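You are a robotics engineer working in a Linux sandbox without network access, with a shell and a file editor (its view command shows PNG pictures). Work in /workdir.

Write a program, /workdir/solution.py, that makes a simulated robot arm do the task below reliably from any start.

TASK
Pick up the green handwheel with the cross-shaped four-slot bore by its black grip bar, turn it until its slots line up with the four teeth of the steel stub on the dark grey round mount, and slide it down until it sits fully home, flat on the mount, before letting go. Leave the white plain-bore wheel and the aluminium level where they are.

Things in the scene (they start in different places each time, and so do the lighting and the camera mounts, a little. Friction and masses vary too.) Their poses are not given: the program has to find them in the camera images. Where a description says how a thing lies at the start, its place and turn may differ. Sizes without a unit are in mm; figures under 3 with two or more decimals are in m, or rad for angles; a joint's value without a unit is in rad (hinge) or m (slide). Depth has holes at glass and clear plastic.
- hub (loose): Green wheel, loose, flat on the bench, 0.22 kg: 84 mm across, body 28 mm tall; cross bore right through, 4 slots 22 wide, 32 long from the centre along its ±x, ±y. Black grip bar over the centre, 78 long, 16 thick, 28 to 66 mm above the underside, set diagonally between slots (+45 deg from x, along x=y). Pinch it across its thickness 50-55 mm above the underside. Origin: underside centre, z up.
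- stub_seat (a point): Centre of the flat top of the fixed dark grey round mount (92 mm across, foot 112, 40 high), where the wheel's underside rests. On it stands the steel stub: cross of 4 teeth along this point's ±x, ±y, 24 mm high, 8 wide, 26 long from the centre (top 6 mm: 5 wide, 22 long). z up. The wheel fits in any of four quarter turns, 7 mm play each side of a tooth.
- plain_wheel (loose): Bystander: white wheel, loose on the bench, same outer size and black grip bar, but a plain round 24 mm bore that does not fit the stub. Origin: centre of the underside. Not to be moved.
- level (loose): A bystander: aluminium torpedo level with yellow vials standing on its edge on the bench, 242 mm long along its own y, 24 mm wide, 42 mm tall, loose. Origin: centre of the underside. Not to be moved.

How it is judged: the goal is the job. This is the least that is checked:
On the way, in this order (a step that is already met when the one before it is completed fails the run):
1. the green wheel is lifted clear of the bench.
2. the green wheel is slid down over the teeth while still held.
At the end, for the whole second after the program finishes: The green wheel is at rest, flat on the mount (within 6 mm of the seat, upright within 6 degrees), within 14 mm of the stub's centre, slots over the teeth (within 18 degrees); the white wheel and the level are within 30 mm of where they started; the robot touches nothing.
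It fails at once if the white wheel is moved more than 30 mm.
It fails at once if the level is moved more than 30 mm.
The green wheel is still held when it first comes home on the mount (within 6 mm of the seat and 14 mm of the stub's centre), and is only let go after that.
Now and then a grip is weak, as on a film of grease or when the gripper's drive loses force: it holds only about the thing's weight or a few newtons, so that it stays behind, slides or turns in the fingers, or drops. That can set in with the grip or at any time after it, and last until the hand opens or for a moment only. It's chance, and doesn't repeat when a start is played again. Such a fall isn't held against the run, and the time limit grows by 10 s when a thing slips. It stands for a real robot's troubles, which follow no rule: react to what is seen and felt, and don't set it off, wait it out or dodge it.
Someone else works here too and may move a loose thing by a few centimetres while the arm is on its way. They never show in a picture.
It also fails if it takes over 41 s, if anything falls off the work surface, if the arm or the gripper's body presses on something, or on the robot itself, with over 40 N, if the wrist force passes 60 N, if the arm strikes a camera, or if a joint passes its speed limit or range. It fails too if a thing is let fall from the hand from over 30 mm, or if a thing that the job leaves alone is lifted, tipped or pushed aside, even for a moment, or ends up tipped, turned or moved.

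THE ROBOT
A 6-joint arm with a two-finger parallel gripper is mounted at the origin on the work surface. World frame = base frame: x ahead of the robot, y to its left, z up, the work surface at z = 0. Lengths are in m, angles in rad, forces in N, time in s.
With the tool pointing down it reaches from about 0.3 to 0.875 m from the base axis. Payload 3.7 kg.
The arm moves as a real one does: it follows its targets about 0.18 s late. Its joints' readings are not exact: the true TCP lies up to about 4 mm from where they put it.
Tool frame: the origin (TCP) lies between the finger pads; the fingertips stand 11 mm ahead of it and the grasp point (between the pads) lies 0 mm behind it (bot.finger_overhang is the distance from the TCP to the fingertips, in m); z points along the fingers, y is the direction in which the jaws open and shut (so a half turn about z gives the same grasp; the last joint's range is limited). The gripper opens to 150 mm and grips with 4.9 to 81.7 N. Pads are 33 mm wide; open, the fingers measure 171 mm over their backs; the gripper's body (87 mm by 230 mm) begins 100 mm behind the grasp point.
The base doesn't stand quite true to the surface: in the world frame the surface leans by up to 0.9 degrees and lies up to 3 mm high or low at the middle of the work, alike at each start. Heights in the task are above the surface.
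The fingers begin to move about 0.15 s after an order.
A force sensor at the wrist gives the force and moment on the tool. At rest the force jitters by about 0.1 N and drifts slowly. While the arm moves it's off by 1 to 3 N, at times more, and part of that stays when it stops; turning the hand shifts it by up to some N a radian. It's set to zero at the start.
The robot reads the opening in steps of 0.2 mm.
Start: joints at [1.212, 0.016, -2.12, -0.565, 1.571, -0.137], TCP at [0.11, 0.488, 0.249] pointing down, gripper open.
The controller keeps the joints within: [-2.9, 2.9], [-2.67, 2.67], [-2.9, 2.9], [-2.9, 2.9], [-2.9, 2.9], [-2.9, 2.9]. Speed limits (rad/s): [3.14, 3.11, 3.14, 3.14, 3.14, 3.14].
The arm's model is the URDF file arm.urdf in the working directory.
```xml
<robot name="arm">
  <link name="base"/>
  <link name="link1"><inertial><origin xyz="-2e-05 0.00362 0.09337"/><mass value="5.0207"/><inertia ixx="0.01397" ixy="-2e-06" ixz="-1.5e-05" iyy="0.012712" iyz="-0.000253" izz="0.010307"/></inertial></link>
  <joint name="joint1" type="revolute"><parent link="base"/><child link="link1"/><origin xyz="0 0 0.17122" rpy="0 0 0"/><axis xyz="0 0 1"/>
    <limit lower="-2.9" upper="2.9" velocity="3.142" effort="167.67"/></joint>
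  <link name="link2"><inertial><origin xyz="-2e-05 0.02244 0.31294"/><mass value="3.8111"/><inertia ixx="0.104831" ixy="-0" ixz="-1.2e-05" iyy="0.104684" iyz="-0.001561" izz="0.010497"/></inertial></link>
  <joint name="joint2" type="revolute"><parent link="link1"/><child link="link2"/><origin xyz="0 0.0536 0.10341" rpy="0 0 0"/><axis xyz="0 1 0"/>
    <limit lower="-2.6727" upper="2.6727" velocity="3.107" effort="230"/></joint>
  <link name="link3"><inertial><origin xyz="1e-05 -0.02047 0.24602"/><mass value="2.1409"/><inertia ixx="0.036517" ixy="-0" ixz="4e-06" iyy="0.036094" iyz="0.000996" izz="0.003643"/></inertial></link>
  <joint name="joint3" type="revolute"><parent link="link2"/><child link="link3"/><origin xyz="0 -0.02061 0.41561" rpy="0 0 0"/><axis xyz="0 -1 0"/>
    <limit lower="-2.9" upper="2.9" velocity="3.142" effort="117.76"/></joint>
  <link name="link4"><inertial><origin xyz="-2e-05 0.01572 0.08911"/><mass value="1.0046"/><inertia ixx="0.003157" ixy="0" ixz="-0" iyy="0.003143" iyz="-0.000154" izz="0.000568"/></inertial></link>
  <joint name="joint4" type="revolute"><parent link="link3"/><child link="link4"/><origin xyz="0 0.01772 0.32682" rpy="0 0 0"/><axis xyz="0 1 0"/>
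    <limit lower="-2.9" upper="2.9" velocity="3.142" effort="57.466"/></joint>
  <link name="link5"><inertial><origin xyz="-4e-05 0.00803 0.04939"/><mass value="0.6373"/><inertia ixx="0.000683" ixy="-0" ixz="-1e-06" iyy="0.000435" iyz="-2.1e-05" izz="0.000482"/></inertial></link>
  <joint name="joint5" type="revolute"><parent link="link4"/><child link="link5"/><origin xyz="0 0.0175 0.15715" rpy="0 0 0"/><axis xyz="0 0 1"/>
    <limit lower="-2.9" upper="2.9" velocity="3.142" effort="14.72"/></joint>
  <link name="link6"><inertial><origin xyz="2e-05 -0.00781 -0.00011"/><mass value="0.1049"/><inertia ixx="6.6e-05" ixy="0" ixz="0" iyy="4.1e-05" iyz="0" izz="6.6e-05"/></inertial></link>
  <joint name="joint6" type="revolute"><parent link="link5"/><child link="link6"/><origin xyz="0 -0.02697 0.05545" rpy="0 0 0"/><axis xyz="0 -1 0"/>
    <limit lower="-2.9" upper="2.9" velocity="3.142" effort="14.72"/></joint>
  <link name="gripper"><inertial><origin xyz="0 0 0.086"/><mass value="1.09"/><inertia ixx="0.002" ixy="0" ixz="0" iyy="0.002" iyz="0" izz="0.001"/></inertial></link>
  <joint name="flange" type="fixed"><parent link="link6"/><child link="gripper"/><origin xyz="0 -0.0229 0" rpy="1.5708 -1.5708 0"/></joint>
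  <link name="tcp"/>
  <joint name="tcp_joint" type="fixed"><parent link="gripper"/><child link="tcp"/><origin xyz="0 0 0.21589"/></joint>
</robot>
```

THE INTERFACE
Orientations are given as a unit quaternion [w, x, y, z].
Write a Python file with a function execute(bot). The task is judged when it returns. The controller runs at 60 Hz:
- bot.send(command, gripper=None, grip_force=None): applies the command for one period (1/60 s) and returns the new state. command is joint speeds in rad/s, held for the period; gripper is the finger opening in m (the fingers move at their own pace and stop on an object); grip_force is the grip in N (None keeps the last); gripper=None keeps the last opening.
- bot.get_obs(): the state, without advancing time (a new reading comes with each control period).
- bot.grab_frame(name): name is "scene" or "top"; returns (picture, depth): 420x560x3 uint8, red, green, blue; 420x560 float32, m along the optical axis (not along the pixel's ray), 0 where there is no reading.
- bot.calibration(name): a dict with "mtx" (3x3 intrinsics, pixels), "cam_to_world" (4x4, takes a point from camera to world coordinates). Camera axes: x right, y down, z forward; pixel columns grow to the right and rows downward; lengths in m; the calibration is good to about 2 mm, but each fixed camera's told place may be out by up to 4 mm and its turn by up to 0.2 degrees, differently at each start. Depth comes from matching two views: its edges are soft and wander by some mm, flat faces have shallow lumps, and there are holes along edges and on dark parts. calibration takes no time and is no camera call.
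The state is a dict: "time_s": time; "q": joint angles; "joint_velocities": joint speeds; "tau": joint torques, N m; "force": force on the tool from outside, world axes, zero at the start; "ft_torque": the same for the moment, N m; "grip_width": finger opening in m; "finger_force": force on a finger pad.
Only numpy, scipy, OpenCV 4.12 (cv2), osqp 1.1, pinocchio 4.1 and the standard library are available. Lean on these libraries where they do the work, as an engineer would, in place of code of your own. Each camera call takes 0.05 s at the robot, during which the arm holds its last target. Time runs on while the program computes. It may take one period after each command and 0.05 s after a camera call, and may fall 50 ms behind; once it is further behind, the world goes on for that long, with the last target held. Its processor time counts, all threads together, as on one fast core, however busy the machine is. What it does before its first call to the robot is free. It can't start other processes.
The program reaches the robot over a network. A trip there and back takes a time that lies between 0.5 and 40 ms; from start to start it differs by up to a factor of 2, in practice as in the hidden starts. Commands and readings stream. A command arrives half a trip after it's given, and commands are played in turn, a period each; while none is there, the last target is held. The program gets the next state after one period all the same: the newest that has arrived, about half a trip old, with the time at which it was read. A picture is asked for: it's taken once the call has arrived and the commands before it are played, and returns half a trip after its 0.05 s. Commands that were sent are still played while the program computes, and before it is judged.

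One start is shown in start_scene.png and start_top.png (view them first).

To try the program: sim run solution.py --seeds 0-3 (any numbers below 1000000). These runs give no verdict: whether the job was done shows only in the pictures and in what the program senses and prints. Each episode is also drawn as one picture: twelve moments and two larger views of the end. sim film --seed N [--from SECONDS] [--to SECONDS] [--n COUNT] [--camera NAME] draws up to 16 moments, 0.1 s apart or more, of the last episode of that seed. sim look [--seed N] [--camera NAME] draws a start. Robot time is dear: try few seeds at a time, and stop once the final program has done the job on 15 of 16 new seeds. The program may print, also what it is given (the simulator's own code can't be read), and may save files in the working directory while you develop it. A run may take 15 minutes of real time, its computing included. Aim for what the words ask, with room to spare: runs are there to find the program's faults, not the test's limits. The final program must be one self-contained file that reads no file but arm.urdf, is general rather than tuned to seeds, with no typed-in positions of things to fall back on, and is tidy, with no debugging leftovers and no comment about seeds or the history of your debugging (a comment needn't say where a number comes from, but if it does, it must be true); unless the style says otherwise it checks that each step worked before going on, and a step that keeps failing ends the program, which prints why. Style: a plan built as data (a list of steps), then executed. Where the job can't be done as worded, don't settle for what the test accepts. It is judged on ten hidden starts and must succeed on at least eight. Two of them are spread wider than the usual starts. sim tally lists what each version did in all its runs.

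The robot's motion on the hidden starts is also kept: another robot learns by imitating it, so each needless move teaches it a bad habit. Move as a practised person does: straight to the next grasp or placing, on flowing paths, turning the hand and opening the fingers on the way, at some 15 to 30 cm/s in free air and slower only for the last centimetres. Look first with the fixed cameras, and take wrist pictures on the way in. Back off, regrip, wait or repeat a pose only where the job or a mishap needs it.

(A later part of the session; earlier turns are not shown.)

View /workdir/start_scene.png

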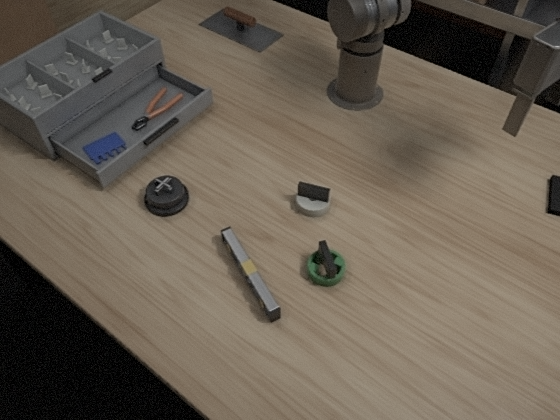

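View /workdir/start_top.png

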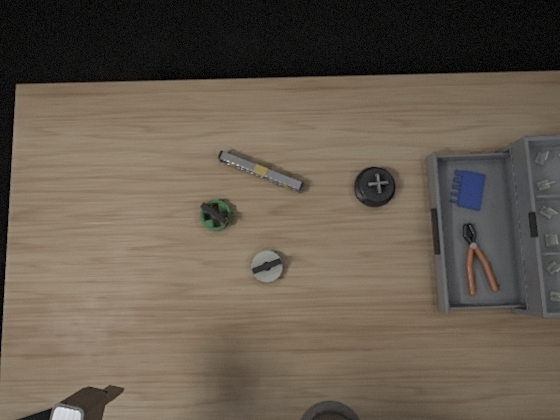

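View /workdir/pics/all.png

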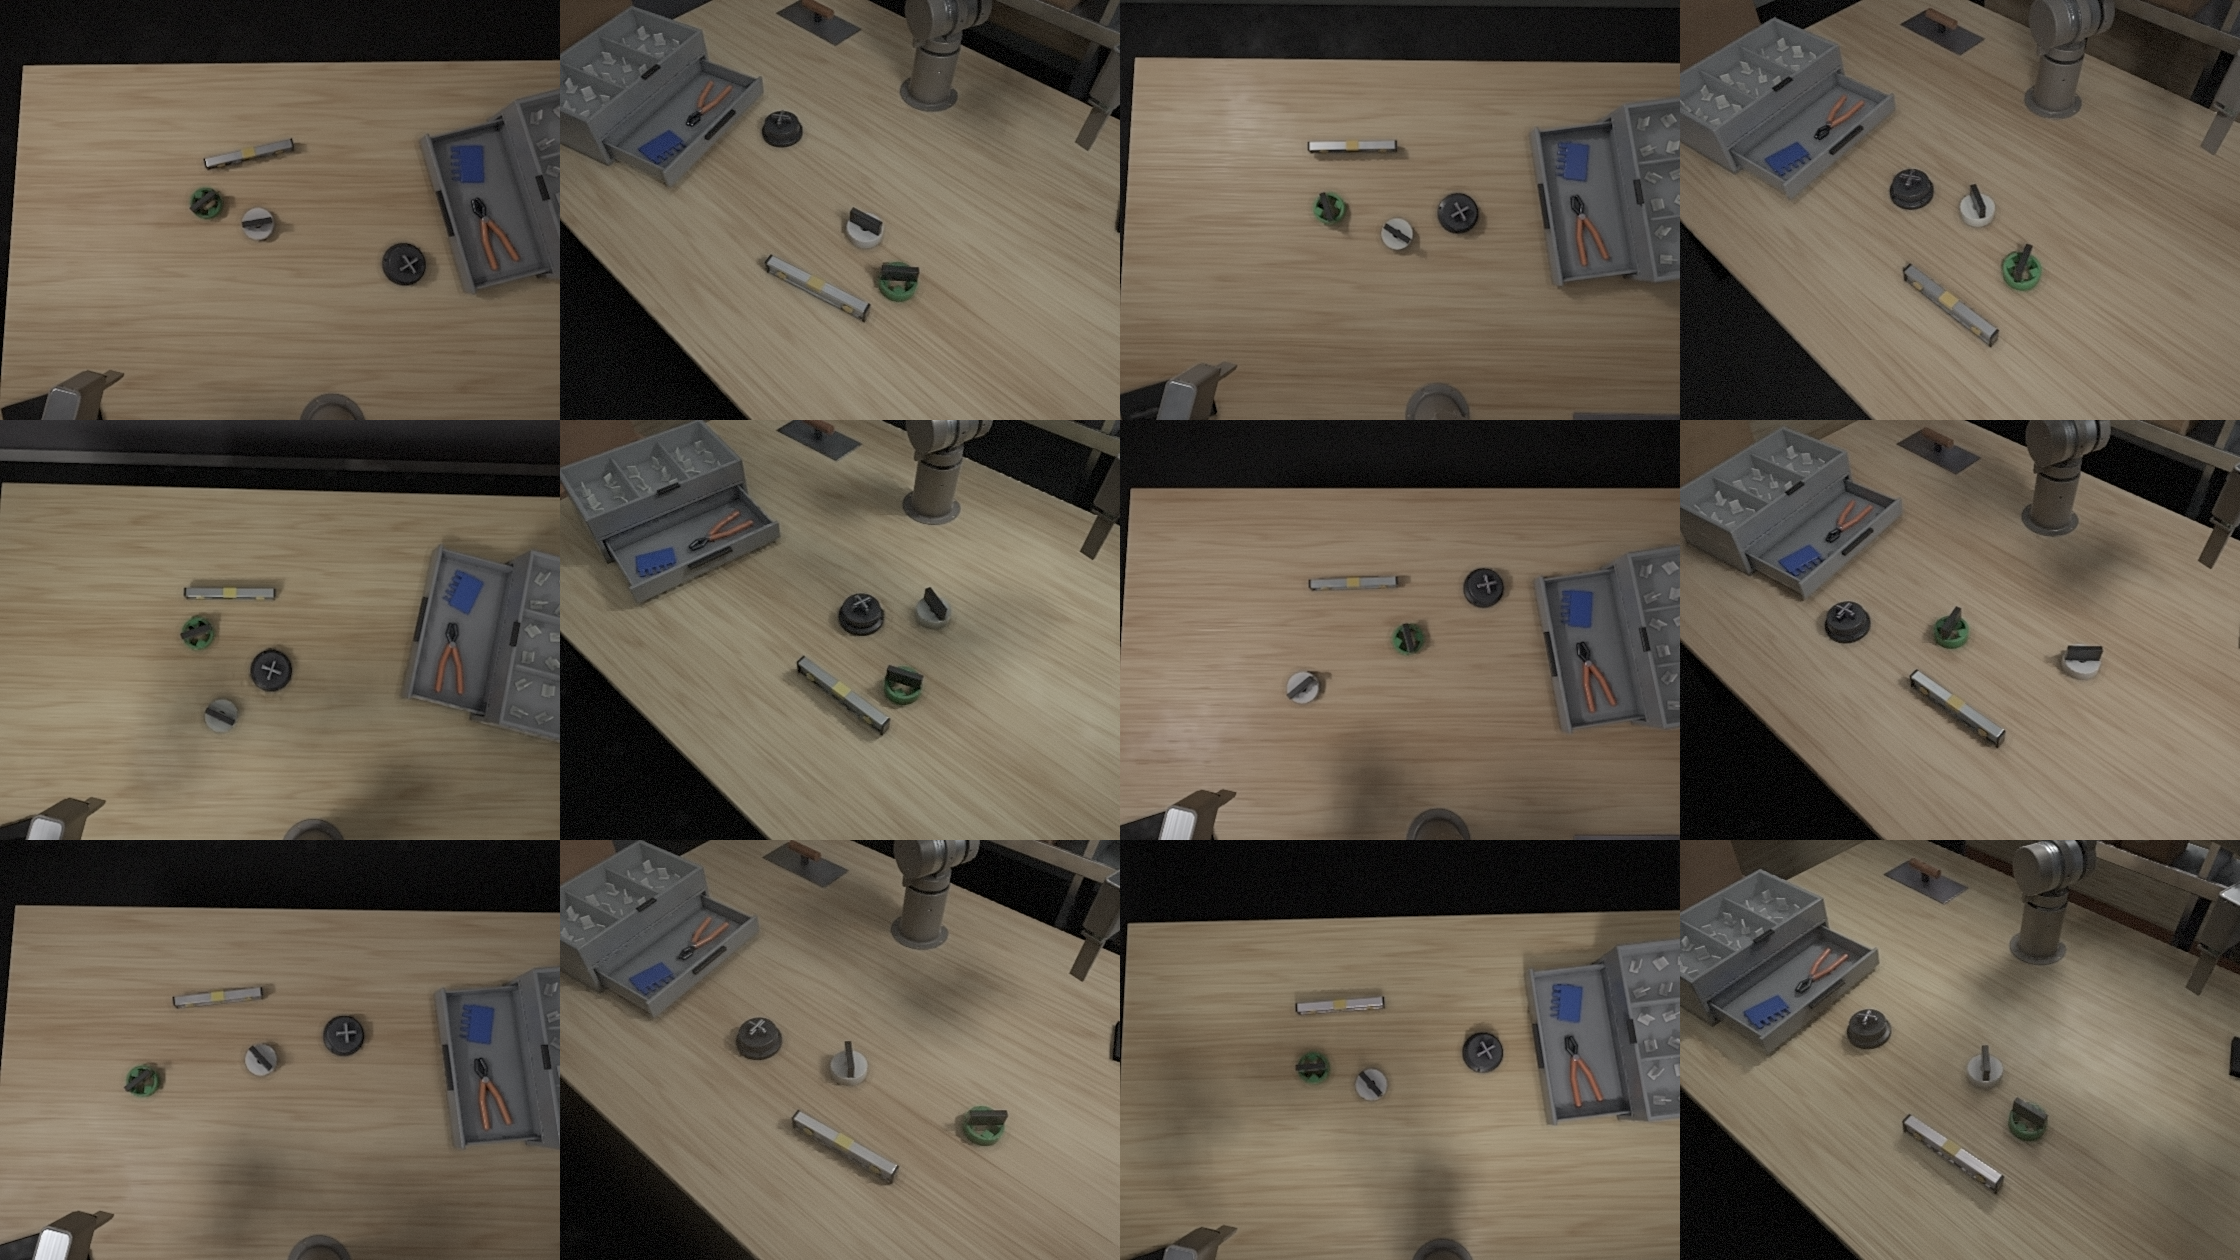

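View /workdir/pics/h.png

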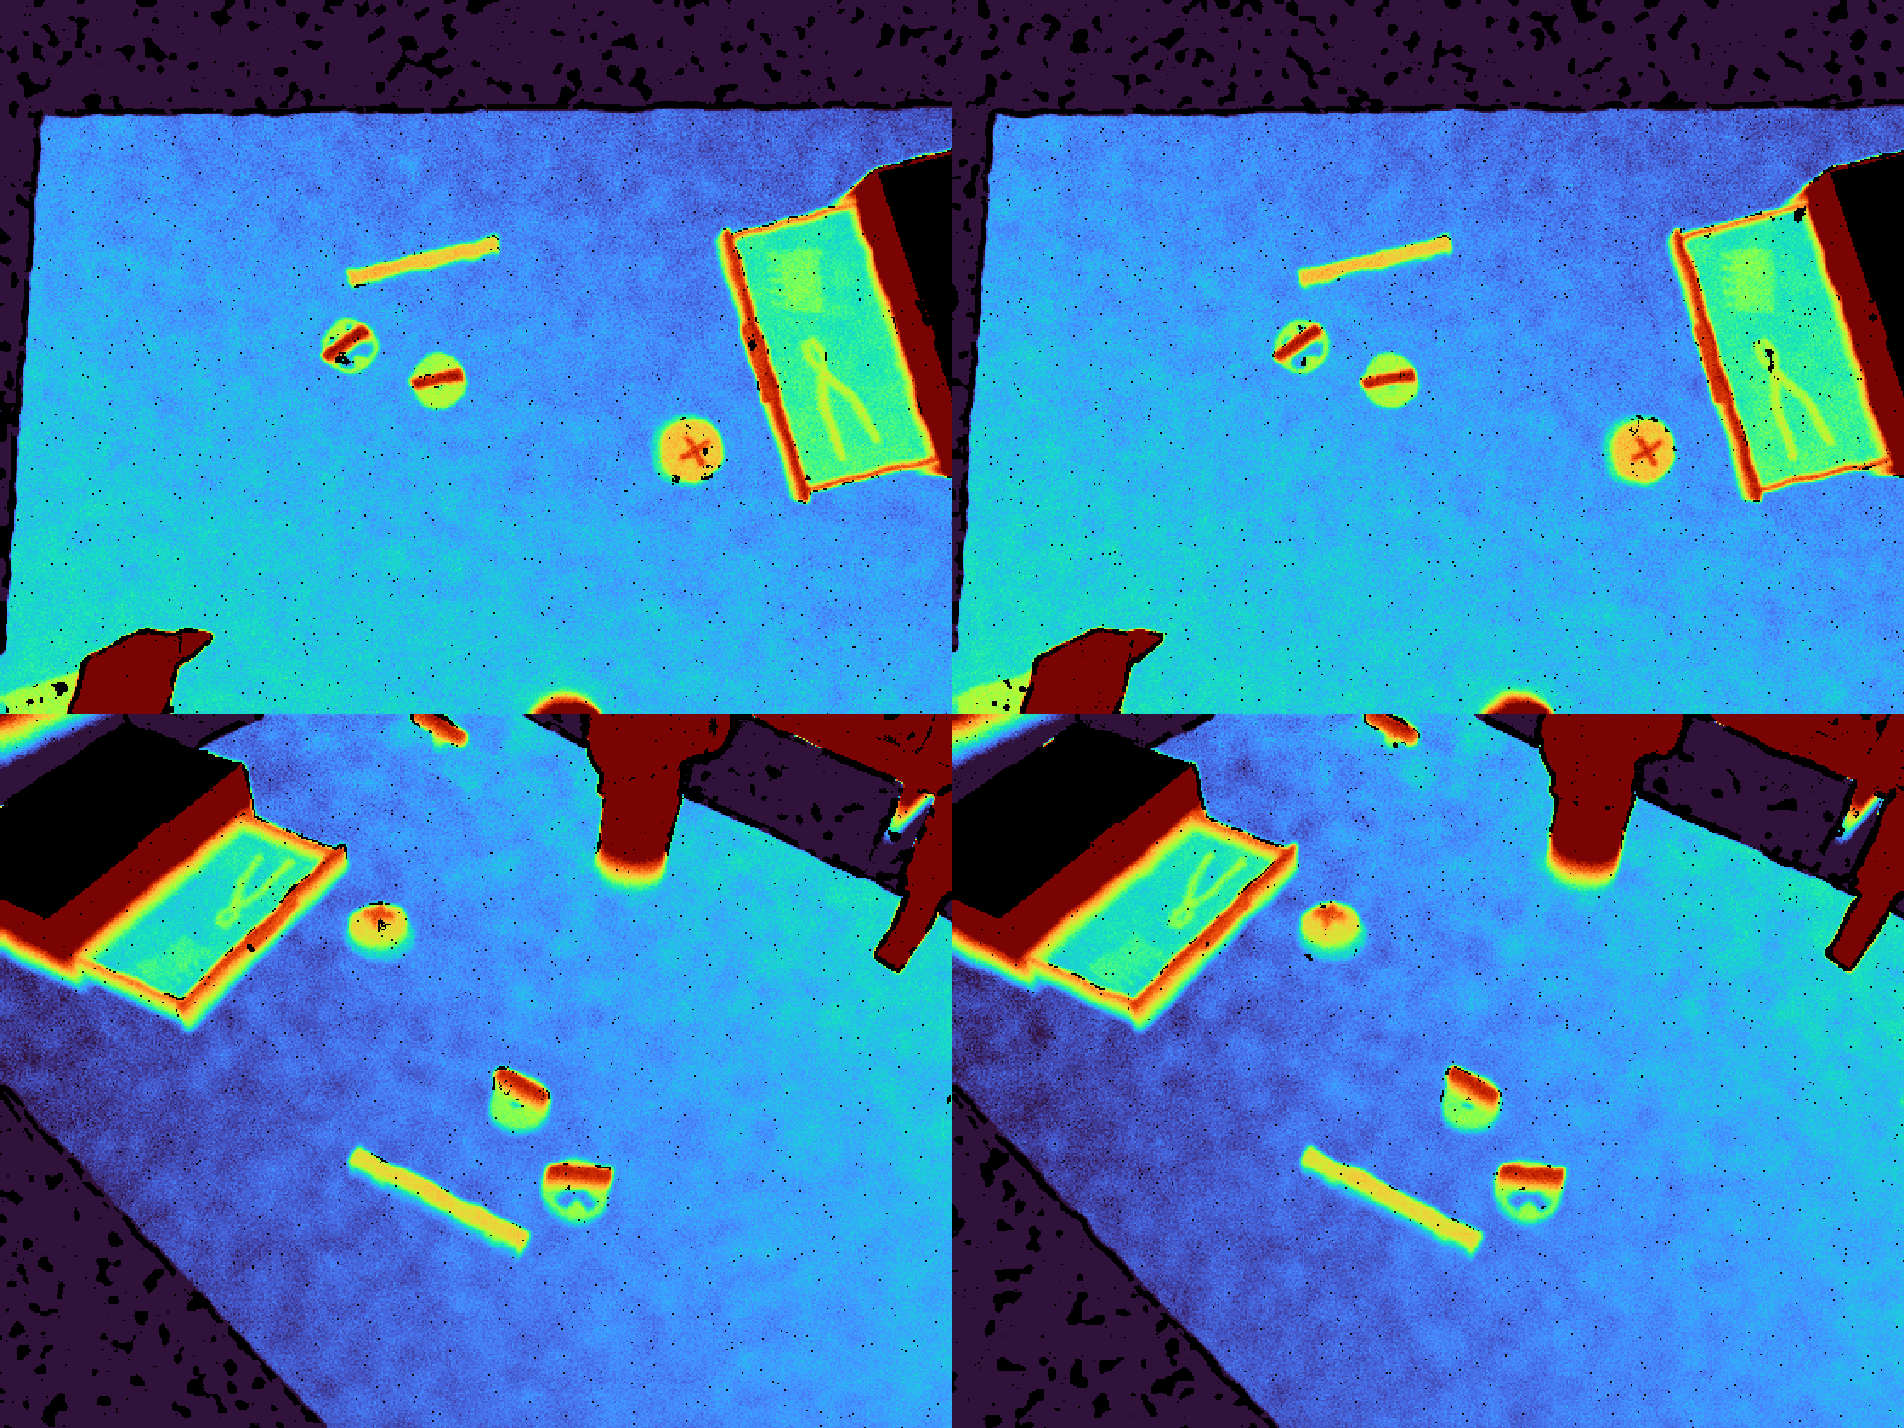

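```bash
cd /workdir; cat > v2.py <<'E'
import pickle,glob,cv2,numpy as np
fs=sorted(glob.glob('data/cap*'))
def cloud(z,c):
    K=c['mtx'];T=c['cam_to_world']
    v,u=np.mgrid[:420,:560]
    return np.stack([(u-K[0,2])/K[0,0]*z,(v-K[1,2])/K[1,1]*z,z],-1)@T[:3,:3].T+T[:3,3]
loc=[((206,203),(404,263),(338,281),(222,128)),((198,213),(271,249),(343,264),(301,192)),((142,240),(343,195),(424,285),(199,197)),((209,209),(338,213),(341,268),(231,188)),((288,218),(364,167),(271,210),(167,200)),((192,227),(362,211),(347,281),(188,188))]
rows=[]
for f,L in zip(fs,loc):
    d=pickle.load(open(f,'rb'));r=[]
    for n,(u,v) in zip(('top','top','scene','scene'),L):
        im,z=d[n][0];P=cloud(z,d[n+'_cal'])
        h=cv2.applyColorMap(np.clip((P[...,2]+.015)/.09*255,0,255).astype(np.uint8),cv2.COLORMAP_TURBO); h[z==0]=0
        for a in (np.clip(im[...,::-1]*1.5,0,255).astype(np.uint8),h):
            r.append(cv2.resize(a[v-30:v+30,u-30:u+30],None,fx=4,fy=4,interpolation=cv2.INTER_NEAREST))
    rows.append(np.hstack(r))
    for n in ('top','scene'):
        im,z=d[n][0];P=cloud(z,d[n+'_cal'])[z>0]
        P=P[(P[:,0]>.25)&(P[:,0]<.85)&(abs(P[:,1])<.45)&(abs(P[:,2])<.02)]
        for _ in range(3):
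            A=np.c_[P[:,0]-.55,P[:,1],np.ones(len(P))];c=np.linalg.lstsq(A,P[:,2],rcond=None)[0];e=P[:,2]-A@c;P=P[abs(e)<3*e.std()]
        print(n,c.round(4),e.std().round(4))
cv2.imwrite('pics/z.png',np.vstack(rows))
E
python3 v2.py
```

View /workdir/pics/z.png

```text
top [-0.0132  0.0048  0.0026] 0.0032
scene [-0.0156  0.0077 -0.0018] 0.0025
top [-0.0133 -0.0016  0.0006] 0.0057
scene [-0.0111  0.0059 -0.0009] 0.0024
top [-0.0147  0.0053  0.0081] 0.0026
scene [-0.014   0.008   0.0042] 0.0023
top [-0.0143  0.0024  0.0017] 0.0028
scene [-0.0132  0.0047 -0.0009] 0.0024
top [-0.0145 -0.0016 -0.0026] 0.0048
scene [-0.0147  0.0031  0.0045] 0.0023
top [-0.0093 -0.004   0.0008] 0.0056
scene [-0.0159  0.0036  0.0085] 0.0022
```

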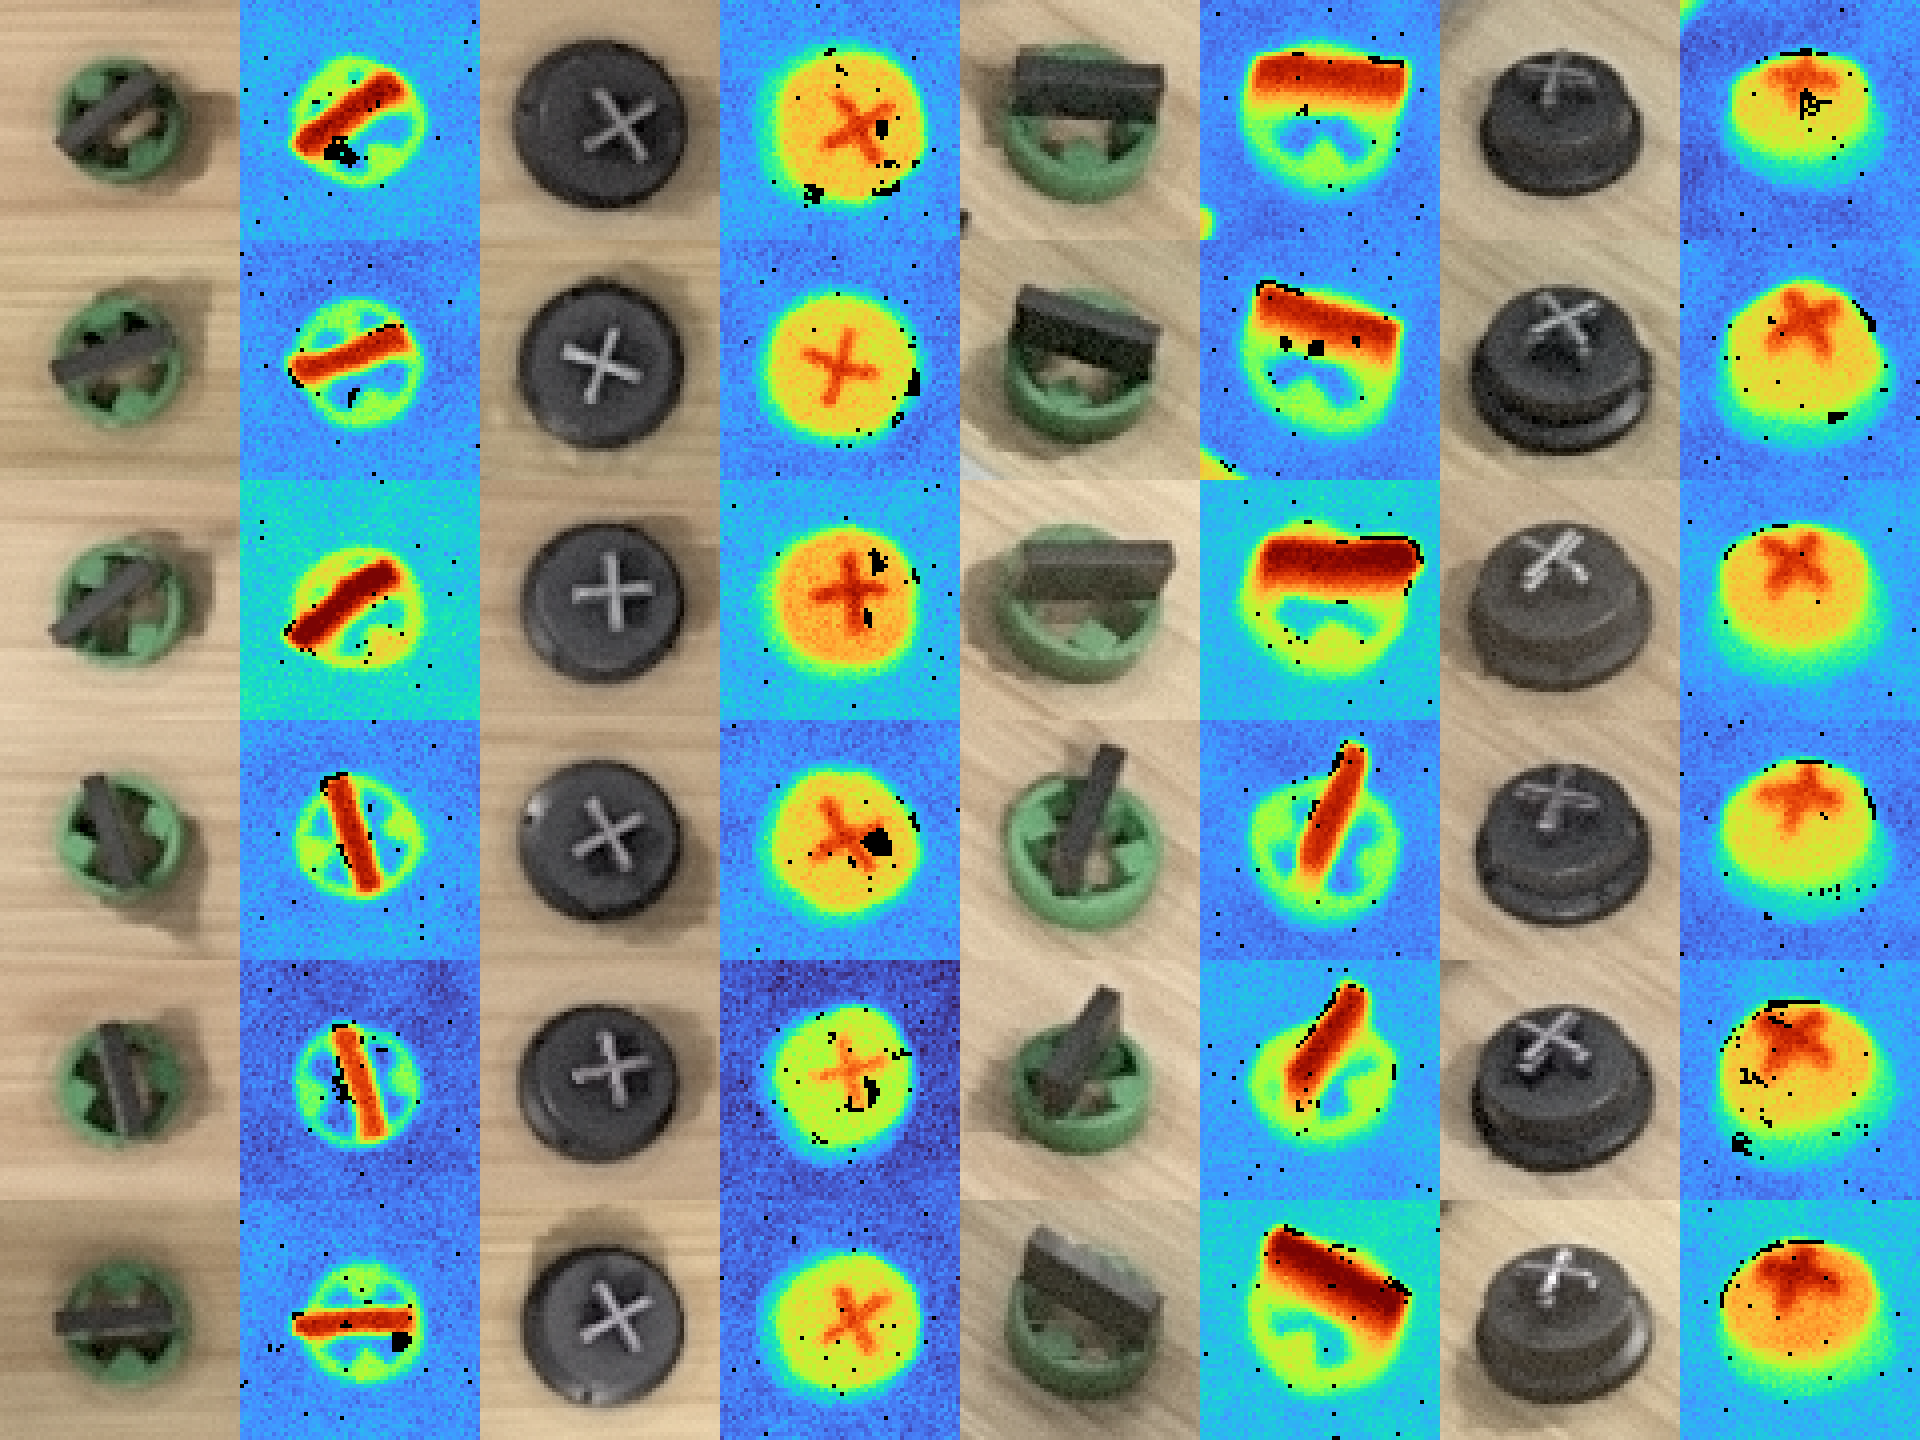

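```bash
cd /workdir; cat > percep.py <<'E'
import cv2
import numpy as np
from scipy.optimize import least_squares
from scipy.spatial.transform import Rotation
import pinocchio as pin
cv2.setNumThreads(1)

WHEEL_R, WHEEL_H = 0.042, 0.028
SLOT_LEN, SLOT_HALF = 0.032, 0.011
BAR_HALF, BAR_TOP = np.array([0.039, 0.008]), 0.066
MOUNT_R, MOUNT_H, FOOT_R = 0.046, 0.040, 0.056
STUB_H, TIP_LEN, TIP_HALF = 0.024, 0.022, 0.0025

def rot_z(a):
    c, s = np.cos(a), np.sin(a)
    return np.array([[c, -s, 0], [s, c, 0], [0, 0, 1.0]])

def matrix(pose):
    T = np.eye(4)
    T[:3, :3] = pin.exp3(np.array([pose[4], pose[5], 0.0])) @ rot_z(pose[3])
    T[:3, 3] = pose[:3]
    return T

def apply(T, p):
    return p @ T[:3, :3].T + T[:3, 3]

def ring(r, z, n=32):
    a = np.arange(n) * 2 * np.pi / n
    return np.c_[r * np.cos(a), r * np.sin(a), np.full(n, z)]

def rect(hx, hy, z, yaw=0.0):
    return np.array([[hx, hy, z], [-hx, hy, z], [-hx, -hy, z], [hx, -hy, z]]) @ rot_z(yaw).T

class Cam:
    def __init__(s, cal, depth):
        s.K = cal['mtx']; v, u = np.mgrid[:420, :560]
        s.rays = np.stack([(u - s.K[0, 2]) / s.K[0, 0], (v - s.K[1, 2]) / s.K[1, 1], np.ones(u.shape)], -1)
        P = apply(cal['cam_to_world'], (s.rays * depth[..., None])[::4, ::4][depth[::4, ::4] > 0])
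        r = np.hypot(P[:, 0], P[:, 1])
        P = P[(r > .3) & (r < .875) & (P[:, 0] > 0.2) & (abs(P[:, 2]) < .025)]
        A = np.c_[P[:, :2], np.ones(len(P))]; keep = np.ones(len(P), bool)
        for tol in (.012, .008, .005, .005, .005):
            c = np.linalg.lstsq(A[keep], P[keep, 2], rcond=None)[0]; keep = abs(A @ c - P[:, 2]) < tol
        s.plane = c
        s.T = np.linalg.inv(matrix([0, 0, c[2], 0, c[1], -c[0]])) @ cal['cam_to_world']
    def project(s, p):
        q = (p - s.T[:3, 3]) @ s.T[:3, :3]
        return q[..., :2] / q[..., 2:] * s.K[0, 0] + s.K[:2, 2]
E
cat > v3.py <<'E'
from percep import *
import pickle,glob
fs=sorted(glob.glob('data/cap*'))
loc=[((206,203),(404,263),(338,281),(222,128)),((198,213),(271,249),(343,264),(301,192)),((142,240),(343,195),(424,285),(199,197)),((209,209),(338,213),(341,268),(231,188)),((288,218),(364,167),(271,210),(167,200)),((192,227),(362,211),(347,281),(188,188))]
rows=[]
for f,L in zip(fs,loc):
    d=pickle.load(open(f,'rb'));r=[]
    for n in ('top','scene'):
        c=Cam(d[n+'_cal'],d[n][0][1]);print(n,c.plane[:2].round(4),(c.plane@[.55,0,1]).round(4),end=' ')
    print()
    for k,(n,(u,v)) in enumerate(zip(('top','top','scene','scene'),L)):
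        im=d[n][0][0].astype(np.float32);R,G,B=im.transpose(2,0,1)
        ft=(G-np.maximum(R,B))/(R+G+B+30)/.12 if k%2==0 else (R-B)/(R+G+B+30)/.15
        av=np.mean([x[0] for x in d[n]],0)
        for a in (np.clip(av[...,::-1]*1.7,0,255).astype(np.uint8),cv2.applyColorMap(np.clip(ft*255,0,255).astype(np.uint8),cv2.COLORMAP_TURBO)):
            r.append(cv2.resize(a[v-30:v+30,u-30:u+30],None,fx=4,fy=4,interpolation=cv2.INTER_CUBIC))
    rows.append(np.hstack(r))
cv2.imwrite('pics/z.png',np.vstack(rows))
E
python3 v3.py
```

View /workdir/pics/z.png

```text
top [-0.0137  0.0062] 0.0024 scene [-0.0151  0.0078] -0.0019 
top [-0.0142  0.0088] -0.0016 scene [-0.0112  0.0063] -0.0011 
top [-0.0147  0.005 ] 0.0081 scene [-0.0138  0.0082] 0.0041 
top [-0.0143  0.0022] 0.0015 scene [-0.013   0.0044] -0.001 
top [-0.0143  0.0053] -0.0039 scene [-0.0148  0.0033] 0.0045 
top [-0.0143  0.0067] -0.0014 scene [-0.0159  0.0044] 0.0085
```

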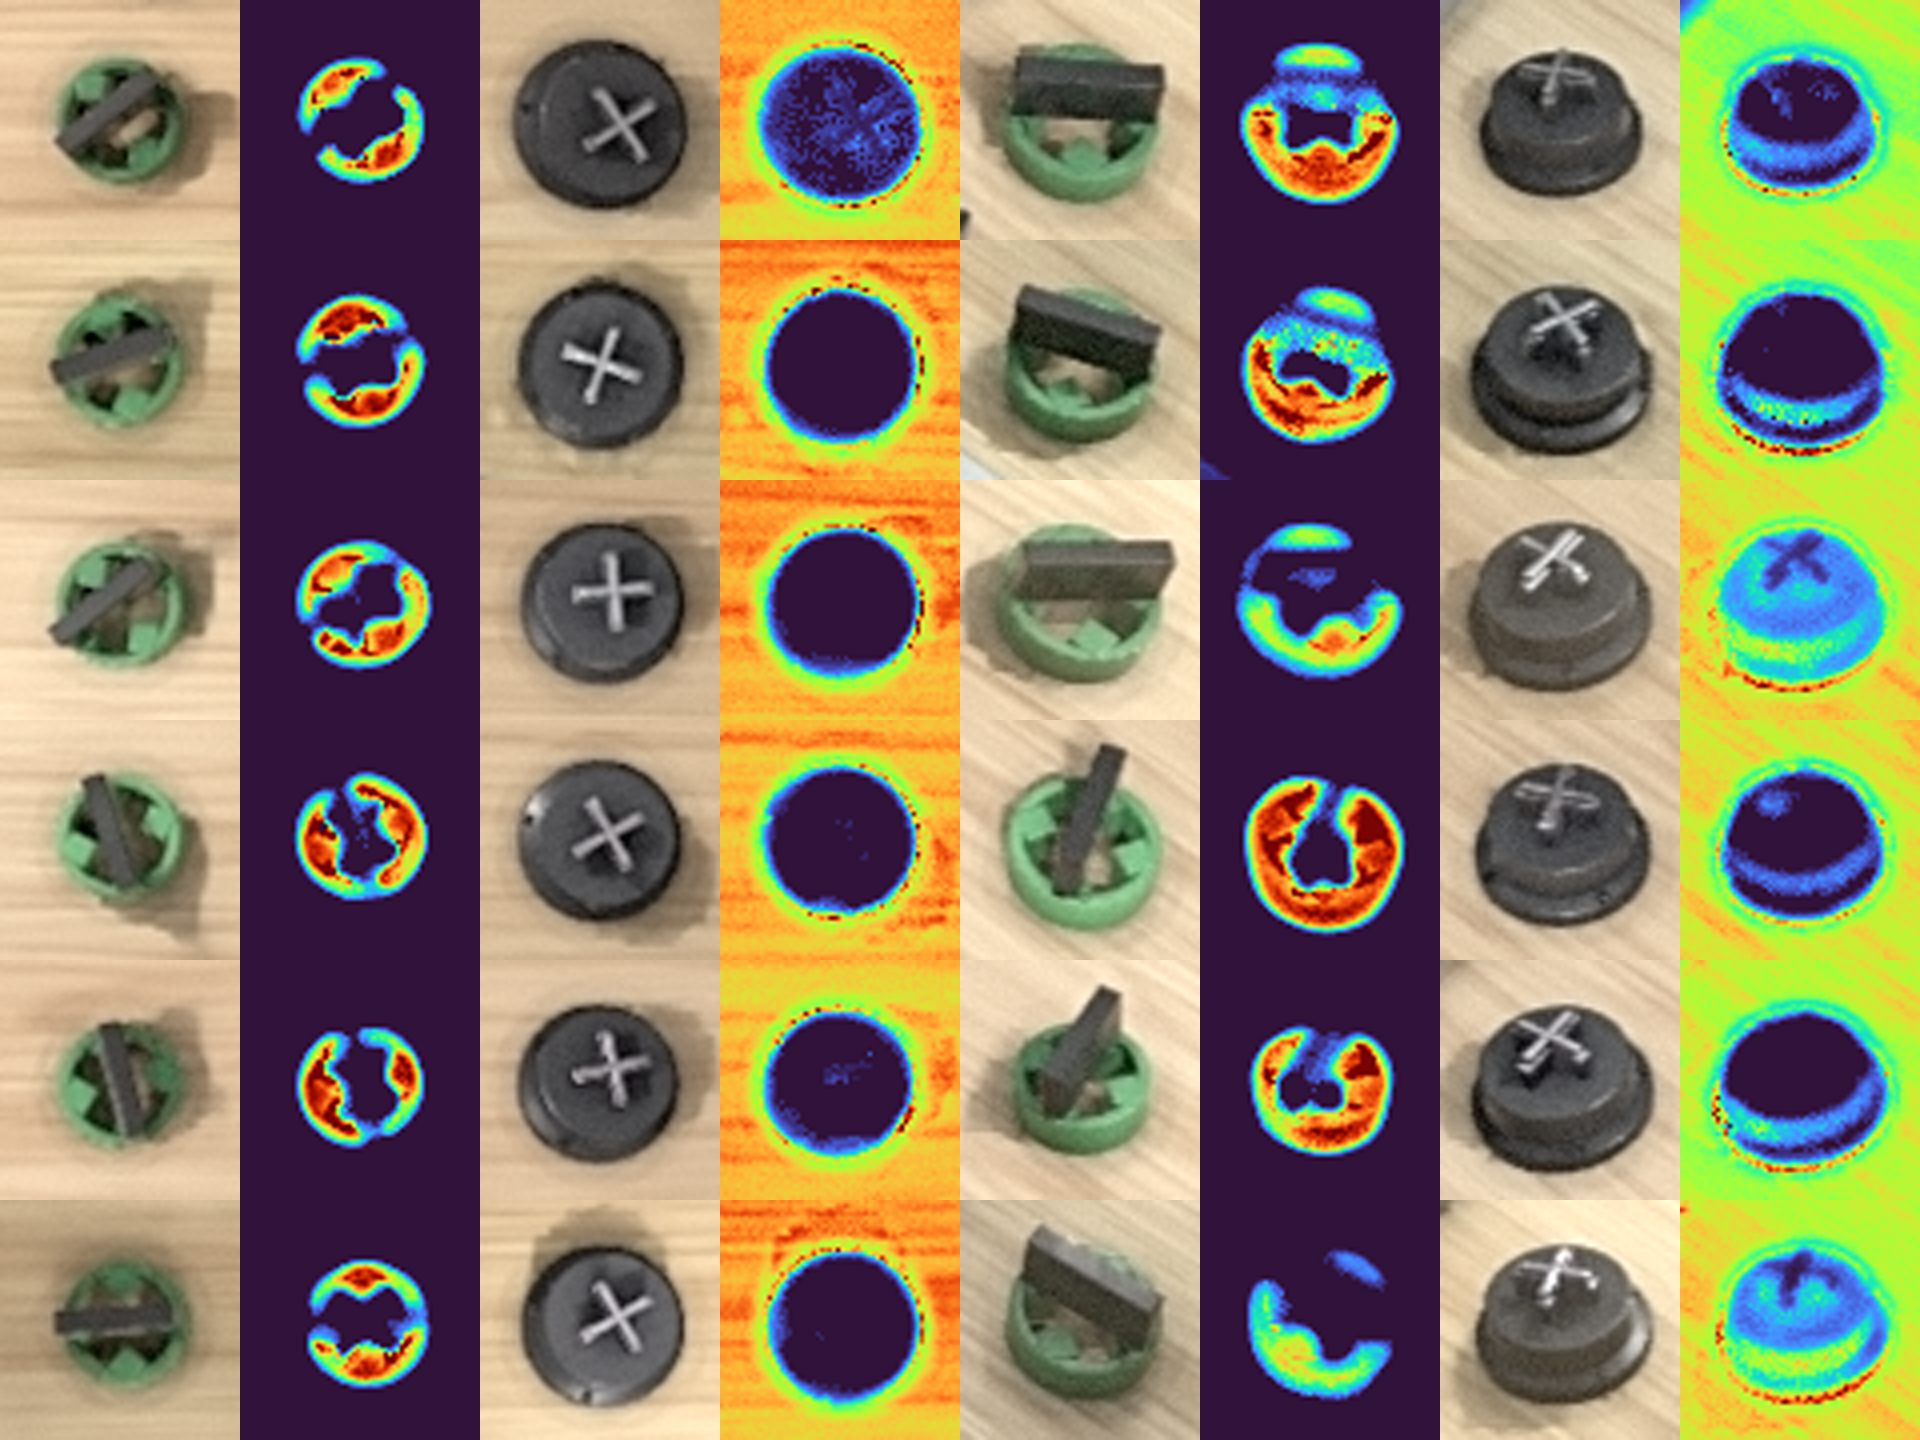

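```bash
cd /workdir; cat > percep.py <<'E'
import time

import cv2
import numpy as np
import pinocchio as pin
from scipy.optimize import least_squares

cv2.setNumThreads(1)

# Things (m). A pose is [x, y, z, yaw, tilt about x, tilt about y] in the bench frame.
WHEEL_R, WHEEL_H = 0.042, 0.028
SLOT_LEN, SLOT_HALF = 0.032, 0.011
BAR_LEN, BAR_HALF, BAR_TOP = 0.039, 0.008, 0.066
MOUNT_R, MOUNT_H, FOOT_R, FOOT_H = 0.046, 0.040, 0.056, 0.010
STUB_H, TIP_LEN, TIP_HALF = 0.024, 0.022, 0.0025
REACH = (0.28, 0.89)


class Failure(Exception):
    """A step did not do what it should."""


# ---------------------------------------------------------------- geometry

def matrix(pose):
    T = np.eye(4)
    T[:3, :3] = pin.exp3(np.array([pose[4], pose[5], 0.0])) @ pin.exp3(np.array([0.0, 0.0, pose[3]]))
    T[:3, 3] = pose[:3]
    return T


def wrap(angle, period=2 * np.pi):
    return (angle + period / 2) % period - period / 2


def pose_of(T, near_yaw=0.0):
    axis = np.array([-T[1, 2], T[0, 2], 0.0])
    lean = np.linalg.norm(axis)
    axis *= np.arctan2(lean, T[2, 2]) / max(lean, 1e-12)
    R = pin.exp3(-axis) @ T[:3, :3]
    return np.r_[T[:3, 3], near_yaw + wrap(np.arctan2(R[1, 0], R[0, 0]) - near_yaw), axis[:2]]


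def shift(x=0.0, y=0.0, z=0.0, yaw=0.0):
    return np.array([x, y, z, yaw, 0.0, 0.0])


def tilt(pose):
    return np.hypot(pose[4], pose[5])


def moved(T, points):
    return points @ T[:3, :3].T + T[:3, 3]


def local(pose, points):
    T = matrix(pose)
    return (points - T[:3, 3]) @ T[:3, :3]


def cylinder(radius, *heights):
    a = np.linspace(0, 2 * np.pi, 24, endpoint=False)
    return np.array([(radius * np.cos(t), radius * np.sin(t), z) for z in heights for t in a])


def box(half_x, half_y, *heights, yaw=0.0):
    corners = [(x, y, z) for z in heights for x in (-half_x, half_x) for y in (-half_y, half_y)]
    return moved(matrix(shift(yaw=yaw)), np.array(corners))


# A shape is a list of evenly coloured regions, from back to front as seen from above;
# a region is a list of convex point sets. The wheel's x is taken along its grip bar.
WHEEL = [[cylinder(WHEEL_R, 0, WHEEL_H)],
         [cylinder(WHEEL_R, WHEEL_H)],
         [box(SLOT_LEN, SLOT_HALF, WHEEL_H, yaw=a) for a in (np.pi / 4, -np.pi / 4)],
         [box(BAR_LEN, BAR_HALF, WHEEL_H, BAR_TOP)],
         [box(BAR_LEN, BAR_HALF, BAR_TOP)]]
MOUNT = [[cylinder(FOOT_R, -MOUNT_H, FOOT_H - MOUNT_H), cylinder(MOUNT_R, -MOUNT_H, 0)],
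         [cylinder(MOUNT_R, 0)],
         [box(TIP_LEN + 0.002, TIP_HALF + 0.001, STUB_H - 0.002, yaw=a) for a in (0, np.pi / 2)]]


def placed(shape, pose):
    T = matrix(pose)
    return [[moved(T, part) for part in region] for region in shape]


def wheel_distance(p):
    """Signed distance from points in the wheel's frame to its surface (bore left out)."""
    body = np.maximum(np.hypot(p[:, 0], p[:, 1]) - WHEEL_R, abs(p[:, 2] - WHEEL_H / 2) - WHEEL_H / 2)
    half = np.array([BAR_LEN, BAR_HALF, (BAR_TOP - WHEEL_H) / 2])
    bar = (abs(p - [0, 0, BAR_TOP - half[2]]) - half).max(axis=1)
    a, b = abs(p[:, 0] + p[:, 1]) / np.sqrt(2), abs(p[:, 0] - p[:, 1]) / np.sqrt(2)
    bore = np.maximum(np.maximum(a, b) - SLOT_LEN, np.minimum(a, b) - SLOT_HALF)
    return np.minimum(np.maximum(body, -bore), bar)


# ---------------------------------------------------------------- cameras

class Camera:
    """A fixed camera, placed in the bench frame by the bench it sees."""

    def __init__(self, calibration, depth):
        self.K, self.T, self.scale = calibration["mtx"], calibration["cam_to_world"], 1.0
        v, u = np.indices(depth.shape, dtype=np.float32)
        self.rays = np.dstack([(u - self.K[0, 2]) / self.K[0, 0], (v - self.K[1, 2]) / self.K[1, 1],
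                               np.ones_like(u)]).astype(np.float32)
        p = self.points(depth, np.s_[::5, ::5]).reshape(-1, 3)
        r = np.hypot(p[:, 0], p[:, 1])
        p = p[(r > REACH[0]) & (r < REACH[1]) & (p[:, 0] > 0.2) & (abs(p[:, 2]) < 0.025)]
        self.middle = p[:, :2].mean(axis=0)
        A, keep = np.c_[p[:, :2] - self.middle, np.ones(len(p))], slice(None)
        for tolerance in (0.012, 0.008, 0.005, 0.005, 0.005):
            plane = np.linalg.lstsq(A[keep], p[keep, 2], rcond=None)[0]
            keep = abs(A @ plane - p[:, 2]) < tolerance
        self.slope, self.height = plane[:2], plane[2]

    def level(self, height):
        """Scale the depth so that the bench lies at this height, and make the bench z = 0."""
        self.scale = (self.T[2, 3] - height) / (self.T[2, 3] - self.height)
        self.T = np.linalg.inv(bench_frame(self.middle, self.slope, height)) @ self.T

    def points(self, depth, window):
        z = depth[window]
        return moved(self.T, self.rays[window] * np.where(z > 0, z * self.scale, np.nan)[..., None])

    def project(self, points):
        p = (points - self.T[:3, 3]) @ self.T[:3, :3]
        return p[..., :2] / p[..., 2:] * self.K[0, 0] + self.K[:2, 2]


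def bench_frame(middle, slope, height):
    return matrix([0, 0, height - slope @ middle, 0, slope[1], -slope[0]])


def greenness(rgb):
    r, g, b = np.moveaxis(rgb.astype(np.float32), -1, 0)
    return (g - np.maximum(r, b)) / (r + g + b + 30)


class Patch:
    """The part of one picture around a place, to be compared with drawn shapes."""
    FINE = 3

    def __init__(self, camera, frame, centre, radius, hidden=()):
        self.camera = camera
        rgb, depth = frame
        half = radius * camera.K[0, 0] / np.linalg.norm(centre - camera.T[:3, 3])
        size = np.array(depth.shape[::-1])
        middle = camera.project(centre)
        self.corner = np.clip(middle - half, 0, size - 8).astype(int)
        end = np.clip(middle + half, self.corner + 8, size).astype(int)
        window = np.s_[self.corner[1]:end[1], self.corner[0]:end[0]]
        self.shape = depth[window].shape
        self.points = camera.points(depth, window)
        colour = rgb[window].astype(np.float32)
        self.light = np.log(colour.mean(axis=2) + 15)
        self.green = greenness(colour)
        self.tint = (colour[..., 1] - 0.55 * colour[..., 0] - 0.45 * colour[..., 2]) / cv2.GaussianBlur(
            colour.sum(axis=2) + 30, (0, 0), 1.5)
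        blocked = (self.points[..., 2] > centre[2] + 0.075) | (self.draw([hidden])[1] > 0)
        self.clear = cv2.dilate(blocked.astype(np.uint8), np.ones((3, 3), np.uint8)) == 0

    def draw(self, regions):
        """The share of each pixel taken by the background and by each region."""
        labels = np.zeros(np.multiply(self.shape, self.FINE), np.uint8)
        for label, region in enumerate(regions, 1):
            for part in region:
                fine = (self.camera.project(part) - self.corner + 0.5) * self.FINE - 0.5
                cv2.fillConvexPoly(labels, cv2.convexHull(np.int32(fine * 16)), label, cv2.LINE_8, 4)
        return np.float32([cv2.resize(cv2.compare(labels, label, cv2.CMP_EQ), self.shape[::-1],
                                      interpolation=cv2.INTER_AREA) for label in range(len(regions) + 1)]) / 255

    def mismatch(self, regions):
        """What is left of the picture once each region is given the colour that suits it best."""
        shares, left = self.draw(regions), []
        for seen, blur, noise in ((self.light, 0.6, 0.5), (self.tint, 1.5, 0.06)):
            A = np.array([cv2.GaussianBlur(s, (0, 0), blur)[self.clear] for s in shares])
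            colours = np.linalg.solve(A @ A.T + 1e-3 * np.eye(len(A)), A @ seen[self.clear])
            left.append((seen[self.clear] - colours @ A) / noise)
        return np.concatenate(left)


def fit(errors, size, steps=8):
    """Robust least squares from zero, for unknowns scaled to about a millimetre."""
    def jacobian(x):
        here = errors(x)
        return np.array([errors(x + d) - here for d in np.eye(size)]).T
    return least_squares(errors, np.zeros(size), jacobian, loss="soft_l1", x_scale=5.0, xtol=0.02, ftol=1e-3,
                         max_nfev=steps)


MM = np.array([0.001, 0.001, 0.001, 0.025, 0.025, 0.025])


def spot_mount(camera, frame):
    """The mount's rough pose: a dark disc of its height with clear bench around it."""
    cell, side = 0.004, int(2 * REACH[1] / 0.004)
    p = camera.points(frame[1], np.s_[:, :]).reshape(-1, 3)
    light = frame[0].reshape(-1, 3).max(axis=1)
    dark = light < 0.7 * np.median(light[abs(p[:, 2]) < 0.005])
    raised = (p[:, 2] > 0.02) & (np.hypot(p[:, 0], p[:, 1]) < REACH[1] - cell)

    def share(which, radius):
        grid = np.zeros((side, side), np.float32)
        grid[tuple(((p[which, :2] + REACH[1]) / cell).astype(int).T)] = 1
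        disc = cv2.getStructuringElement(cv2.MORPH_ELLIPSE, (2 * int(radius / cell) + 1,) * 2)
        return cv2.filter2D(grid, -1, disc.astype(np.float32)) * cell ** 2 / (np.pi * MOUNT_R ** 2)

    top = share(raised & dark & (abs(p[:, 2] - MOUNT_H) < 0.008), MOUNT_R)
    score = top - (share(raised, FOOT_R + 0.015) - share(raised, MOUNT_R + 0.004))
    best = np.unravel_index(score.argmax(), score.shape)
    if score[best] < 0.3:
        raise Failure("the mount is not in sight")
    return shift(*((np.array(best) + 0.5) * cell - REACH[1]), MOUNT_H), score[best]


def fit_mount(camera, frame, rough, breathe):
    patch = Patch(camera, frame, rough[:3], 0.085)
    p = patch.points[np.linalg.norm(patch.points[..., :2] - rough[:2], axis=2) < 0.065]
    p = p[abs(p[:, 2] - MOUNT_H - 0.01) < 0.018]

    def errors(pose):
        breathe()
        return patch.mismatch(placed(MOUNT, pose))

    start = shift(*p[:, :2].mean(axis=0), MOUNT_H)
    start += shift(*fit(lambda x: errors(start + MM * shift(*x)), 2, 4).x) * MM
    start = min((start + shift(yaw=a) for a in np.radians(np.arange(0, 90, 10))), key=lambda s: (errors(s) ** 2).sum())
    free = np.diag(MM)[:, [0, 1, 3]]
    return start + free @ fit(lambda x: errors(start + free @ x), 3).x
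E
cat > v4.py <<'E'
from percep import *
import pickle,glob
def overlay(c,fr,shape,pose,ctr,S=5,H=32):
    u,v=c.project(ctr).astype(int); im=cv2.copyMakeBorder(np.clip(fr[0][...,::-1]*1.6,0,255).astype(np.uint8),H,H,H,H,0)[v:v+2*H,u:u+2*H]
    im=cv2.resize(im,None,fx=S,fy=S,interpolation=cv2.INTER_CUBIC)
    for r in placed(shape,pose):
        for p in r:
            cv2.polylines(im,[cv2.convexHull(np.int32(((c.project(p)-[u-H,v-H]+.5)*S-.5)*16))],True,(0,0,255),1,cv2.LINE_AA,4)
    return im
if __name__=='__main__':
  rows=[]
  for f in sorted(glob.glob('data/cap*')):
    d=pickle.load(open(f,'rb'));t=time.process_time()
    cams={n:Camera(d[n+'_cal'],d[n][0][1]) for n in('top','scene')}
    h=.25*np.mean([c.height for c in cams.values()])
    for c in cams.values(): c.level(h)
    t1=time.process_time();m,s=spot_mount(cams['top'],d['top'][0]);print(s,t1-t,time.process_time()-t1);r=[]
    for n,c in cams.items():
        for i in range(3):
            t=time.process_time();p=fit_mount(c,d[n][i],m,lambda:0);print(n,(p[:2]*1000).round(1),np.degrees(p[3]).round(1),round(time.process_time()-t,3))
        r.append(overlay(c,d[n][2],MOUNT,p,p[:3]))
    rows.append(np.vstack(r))
  cv2.imwrite('pics/z.png',np.hstack(rows))
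E
OMP_NUM_THREADS=1 OPENBLAS_NUM_THREADS=1 python3 v4.py
```

View /workdir/pics/z.png

```text
0.73650527 0.02490842900000001 0.066715686
top [ 415.7 -191.3] 33.3 0.06
top [ 415.7 -191.2] 33.3 0.056
top [ 415.7 -191.3] 31.2 0.052
scene [ 410.4 -189.8] 32.1 0.05
scene [ 410.4 -189.7] 32.0 0.066
scene [ 410.4 -189.7] 34.3 0.055
0.7918635 0.011501941000000127 0.04842166399999992
top [463.8 119.1] 69.9 0.043
top [463.8 119.2] 71.1 0.048
top [463.8 119. ] 70.0 0.045
scene [470.4 116.5] 73.5 0.075
scene [470.4 116.5] 73.5 0.059
scene [470.4 116.5] 73.2 0.061
0.73169154 0.009091607000000002 0.04644588000000005
top [610.1 -64.8] 5.8 0.048
top [610.1 -64.8] 5.6 0.057
top [610.1 -64.8] 5.5 0.057
scene [610.3 -65.1] 7.8 0.075
scene [610.5 -65.1] 8.1 0.062
scene [610.2 -65.2] 7.4 0.066
0.68836766 0.00986017799999983 0.05362310900000011
top [540.2 -55.4] 27.6 0.046
top [540.2 -55.4] 28.0 0.053
top [540.3 -55.4] 27.4 0.039
scene [541.  -51.9] 30.0 0.041
scene [541.2 -51.8] 30.2 0.047
scene [541.  -51.9] 30.1 0.047
0.6955883 0.011163527999999978 0.05364426100000008
top [ 679.4 -135.3] 12.8 0.039
top [ 679.4 -135.2] 11.7 0.048
top [ 679.4 -135.3] 11.3 0.051
scene [ 681.5 -139.4] 15.1 0.056
scene [ 681.7 -139.4] 13.8 0.054
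scene [ 681.5 -139.5] 15.4 0.051
0.7268777 0.010002064999999671 0.052955374000000166
top [ 574.6 -128.6] 30.1 0.058
top [ 574.6 -128.5] 30.1 0.069
top [ 574.7 -128.5] 30.7 0.063
scene [ 571.3 -131.8] 34.4 0.086
scene [ 571.3 -131.8] 32.3 0.078
scene [ 571.5 -131.8] 36.3 0.079
```

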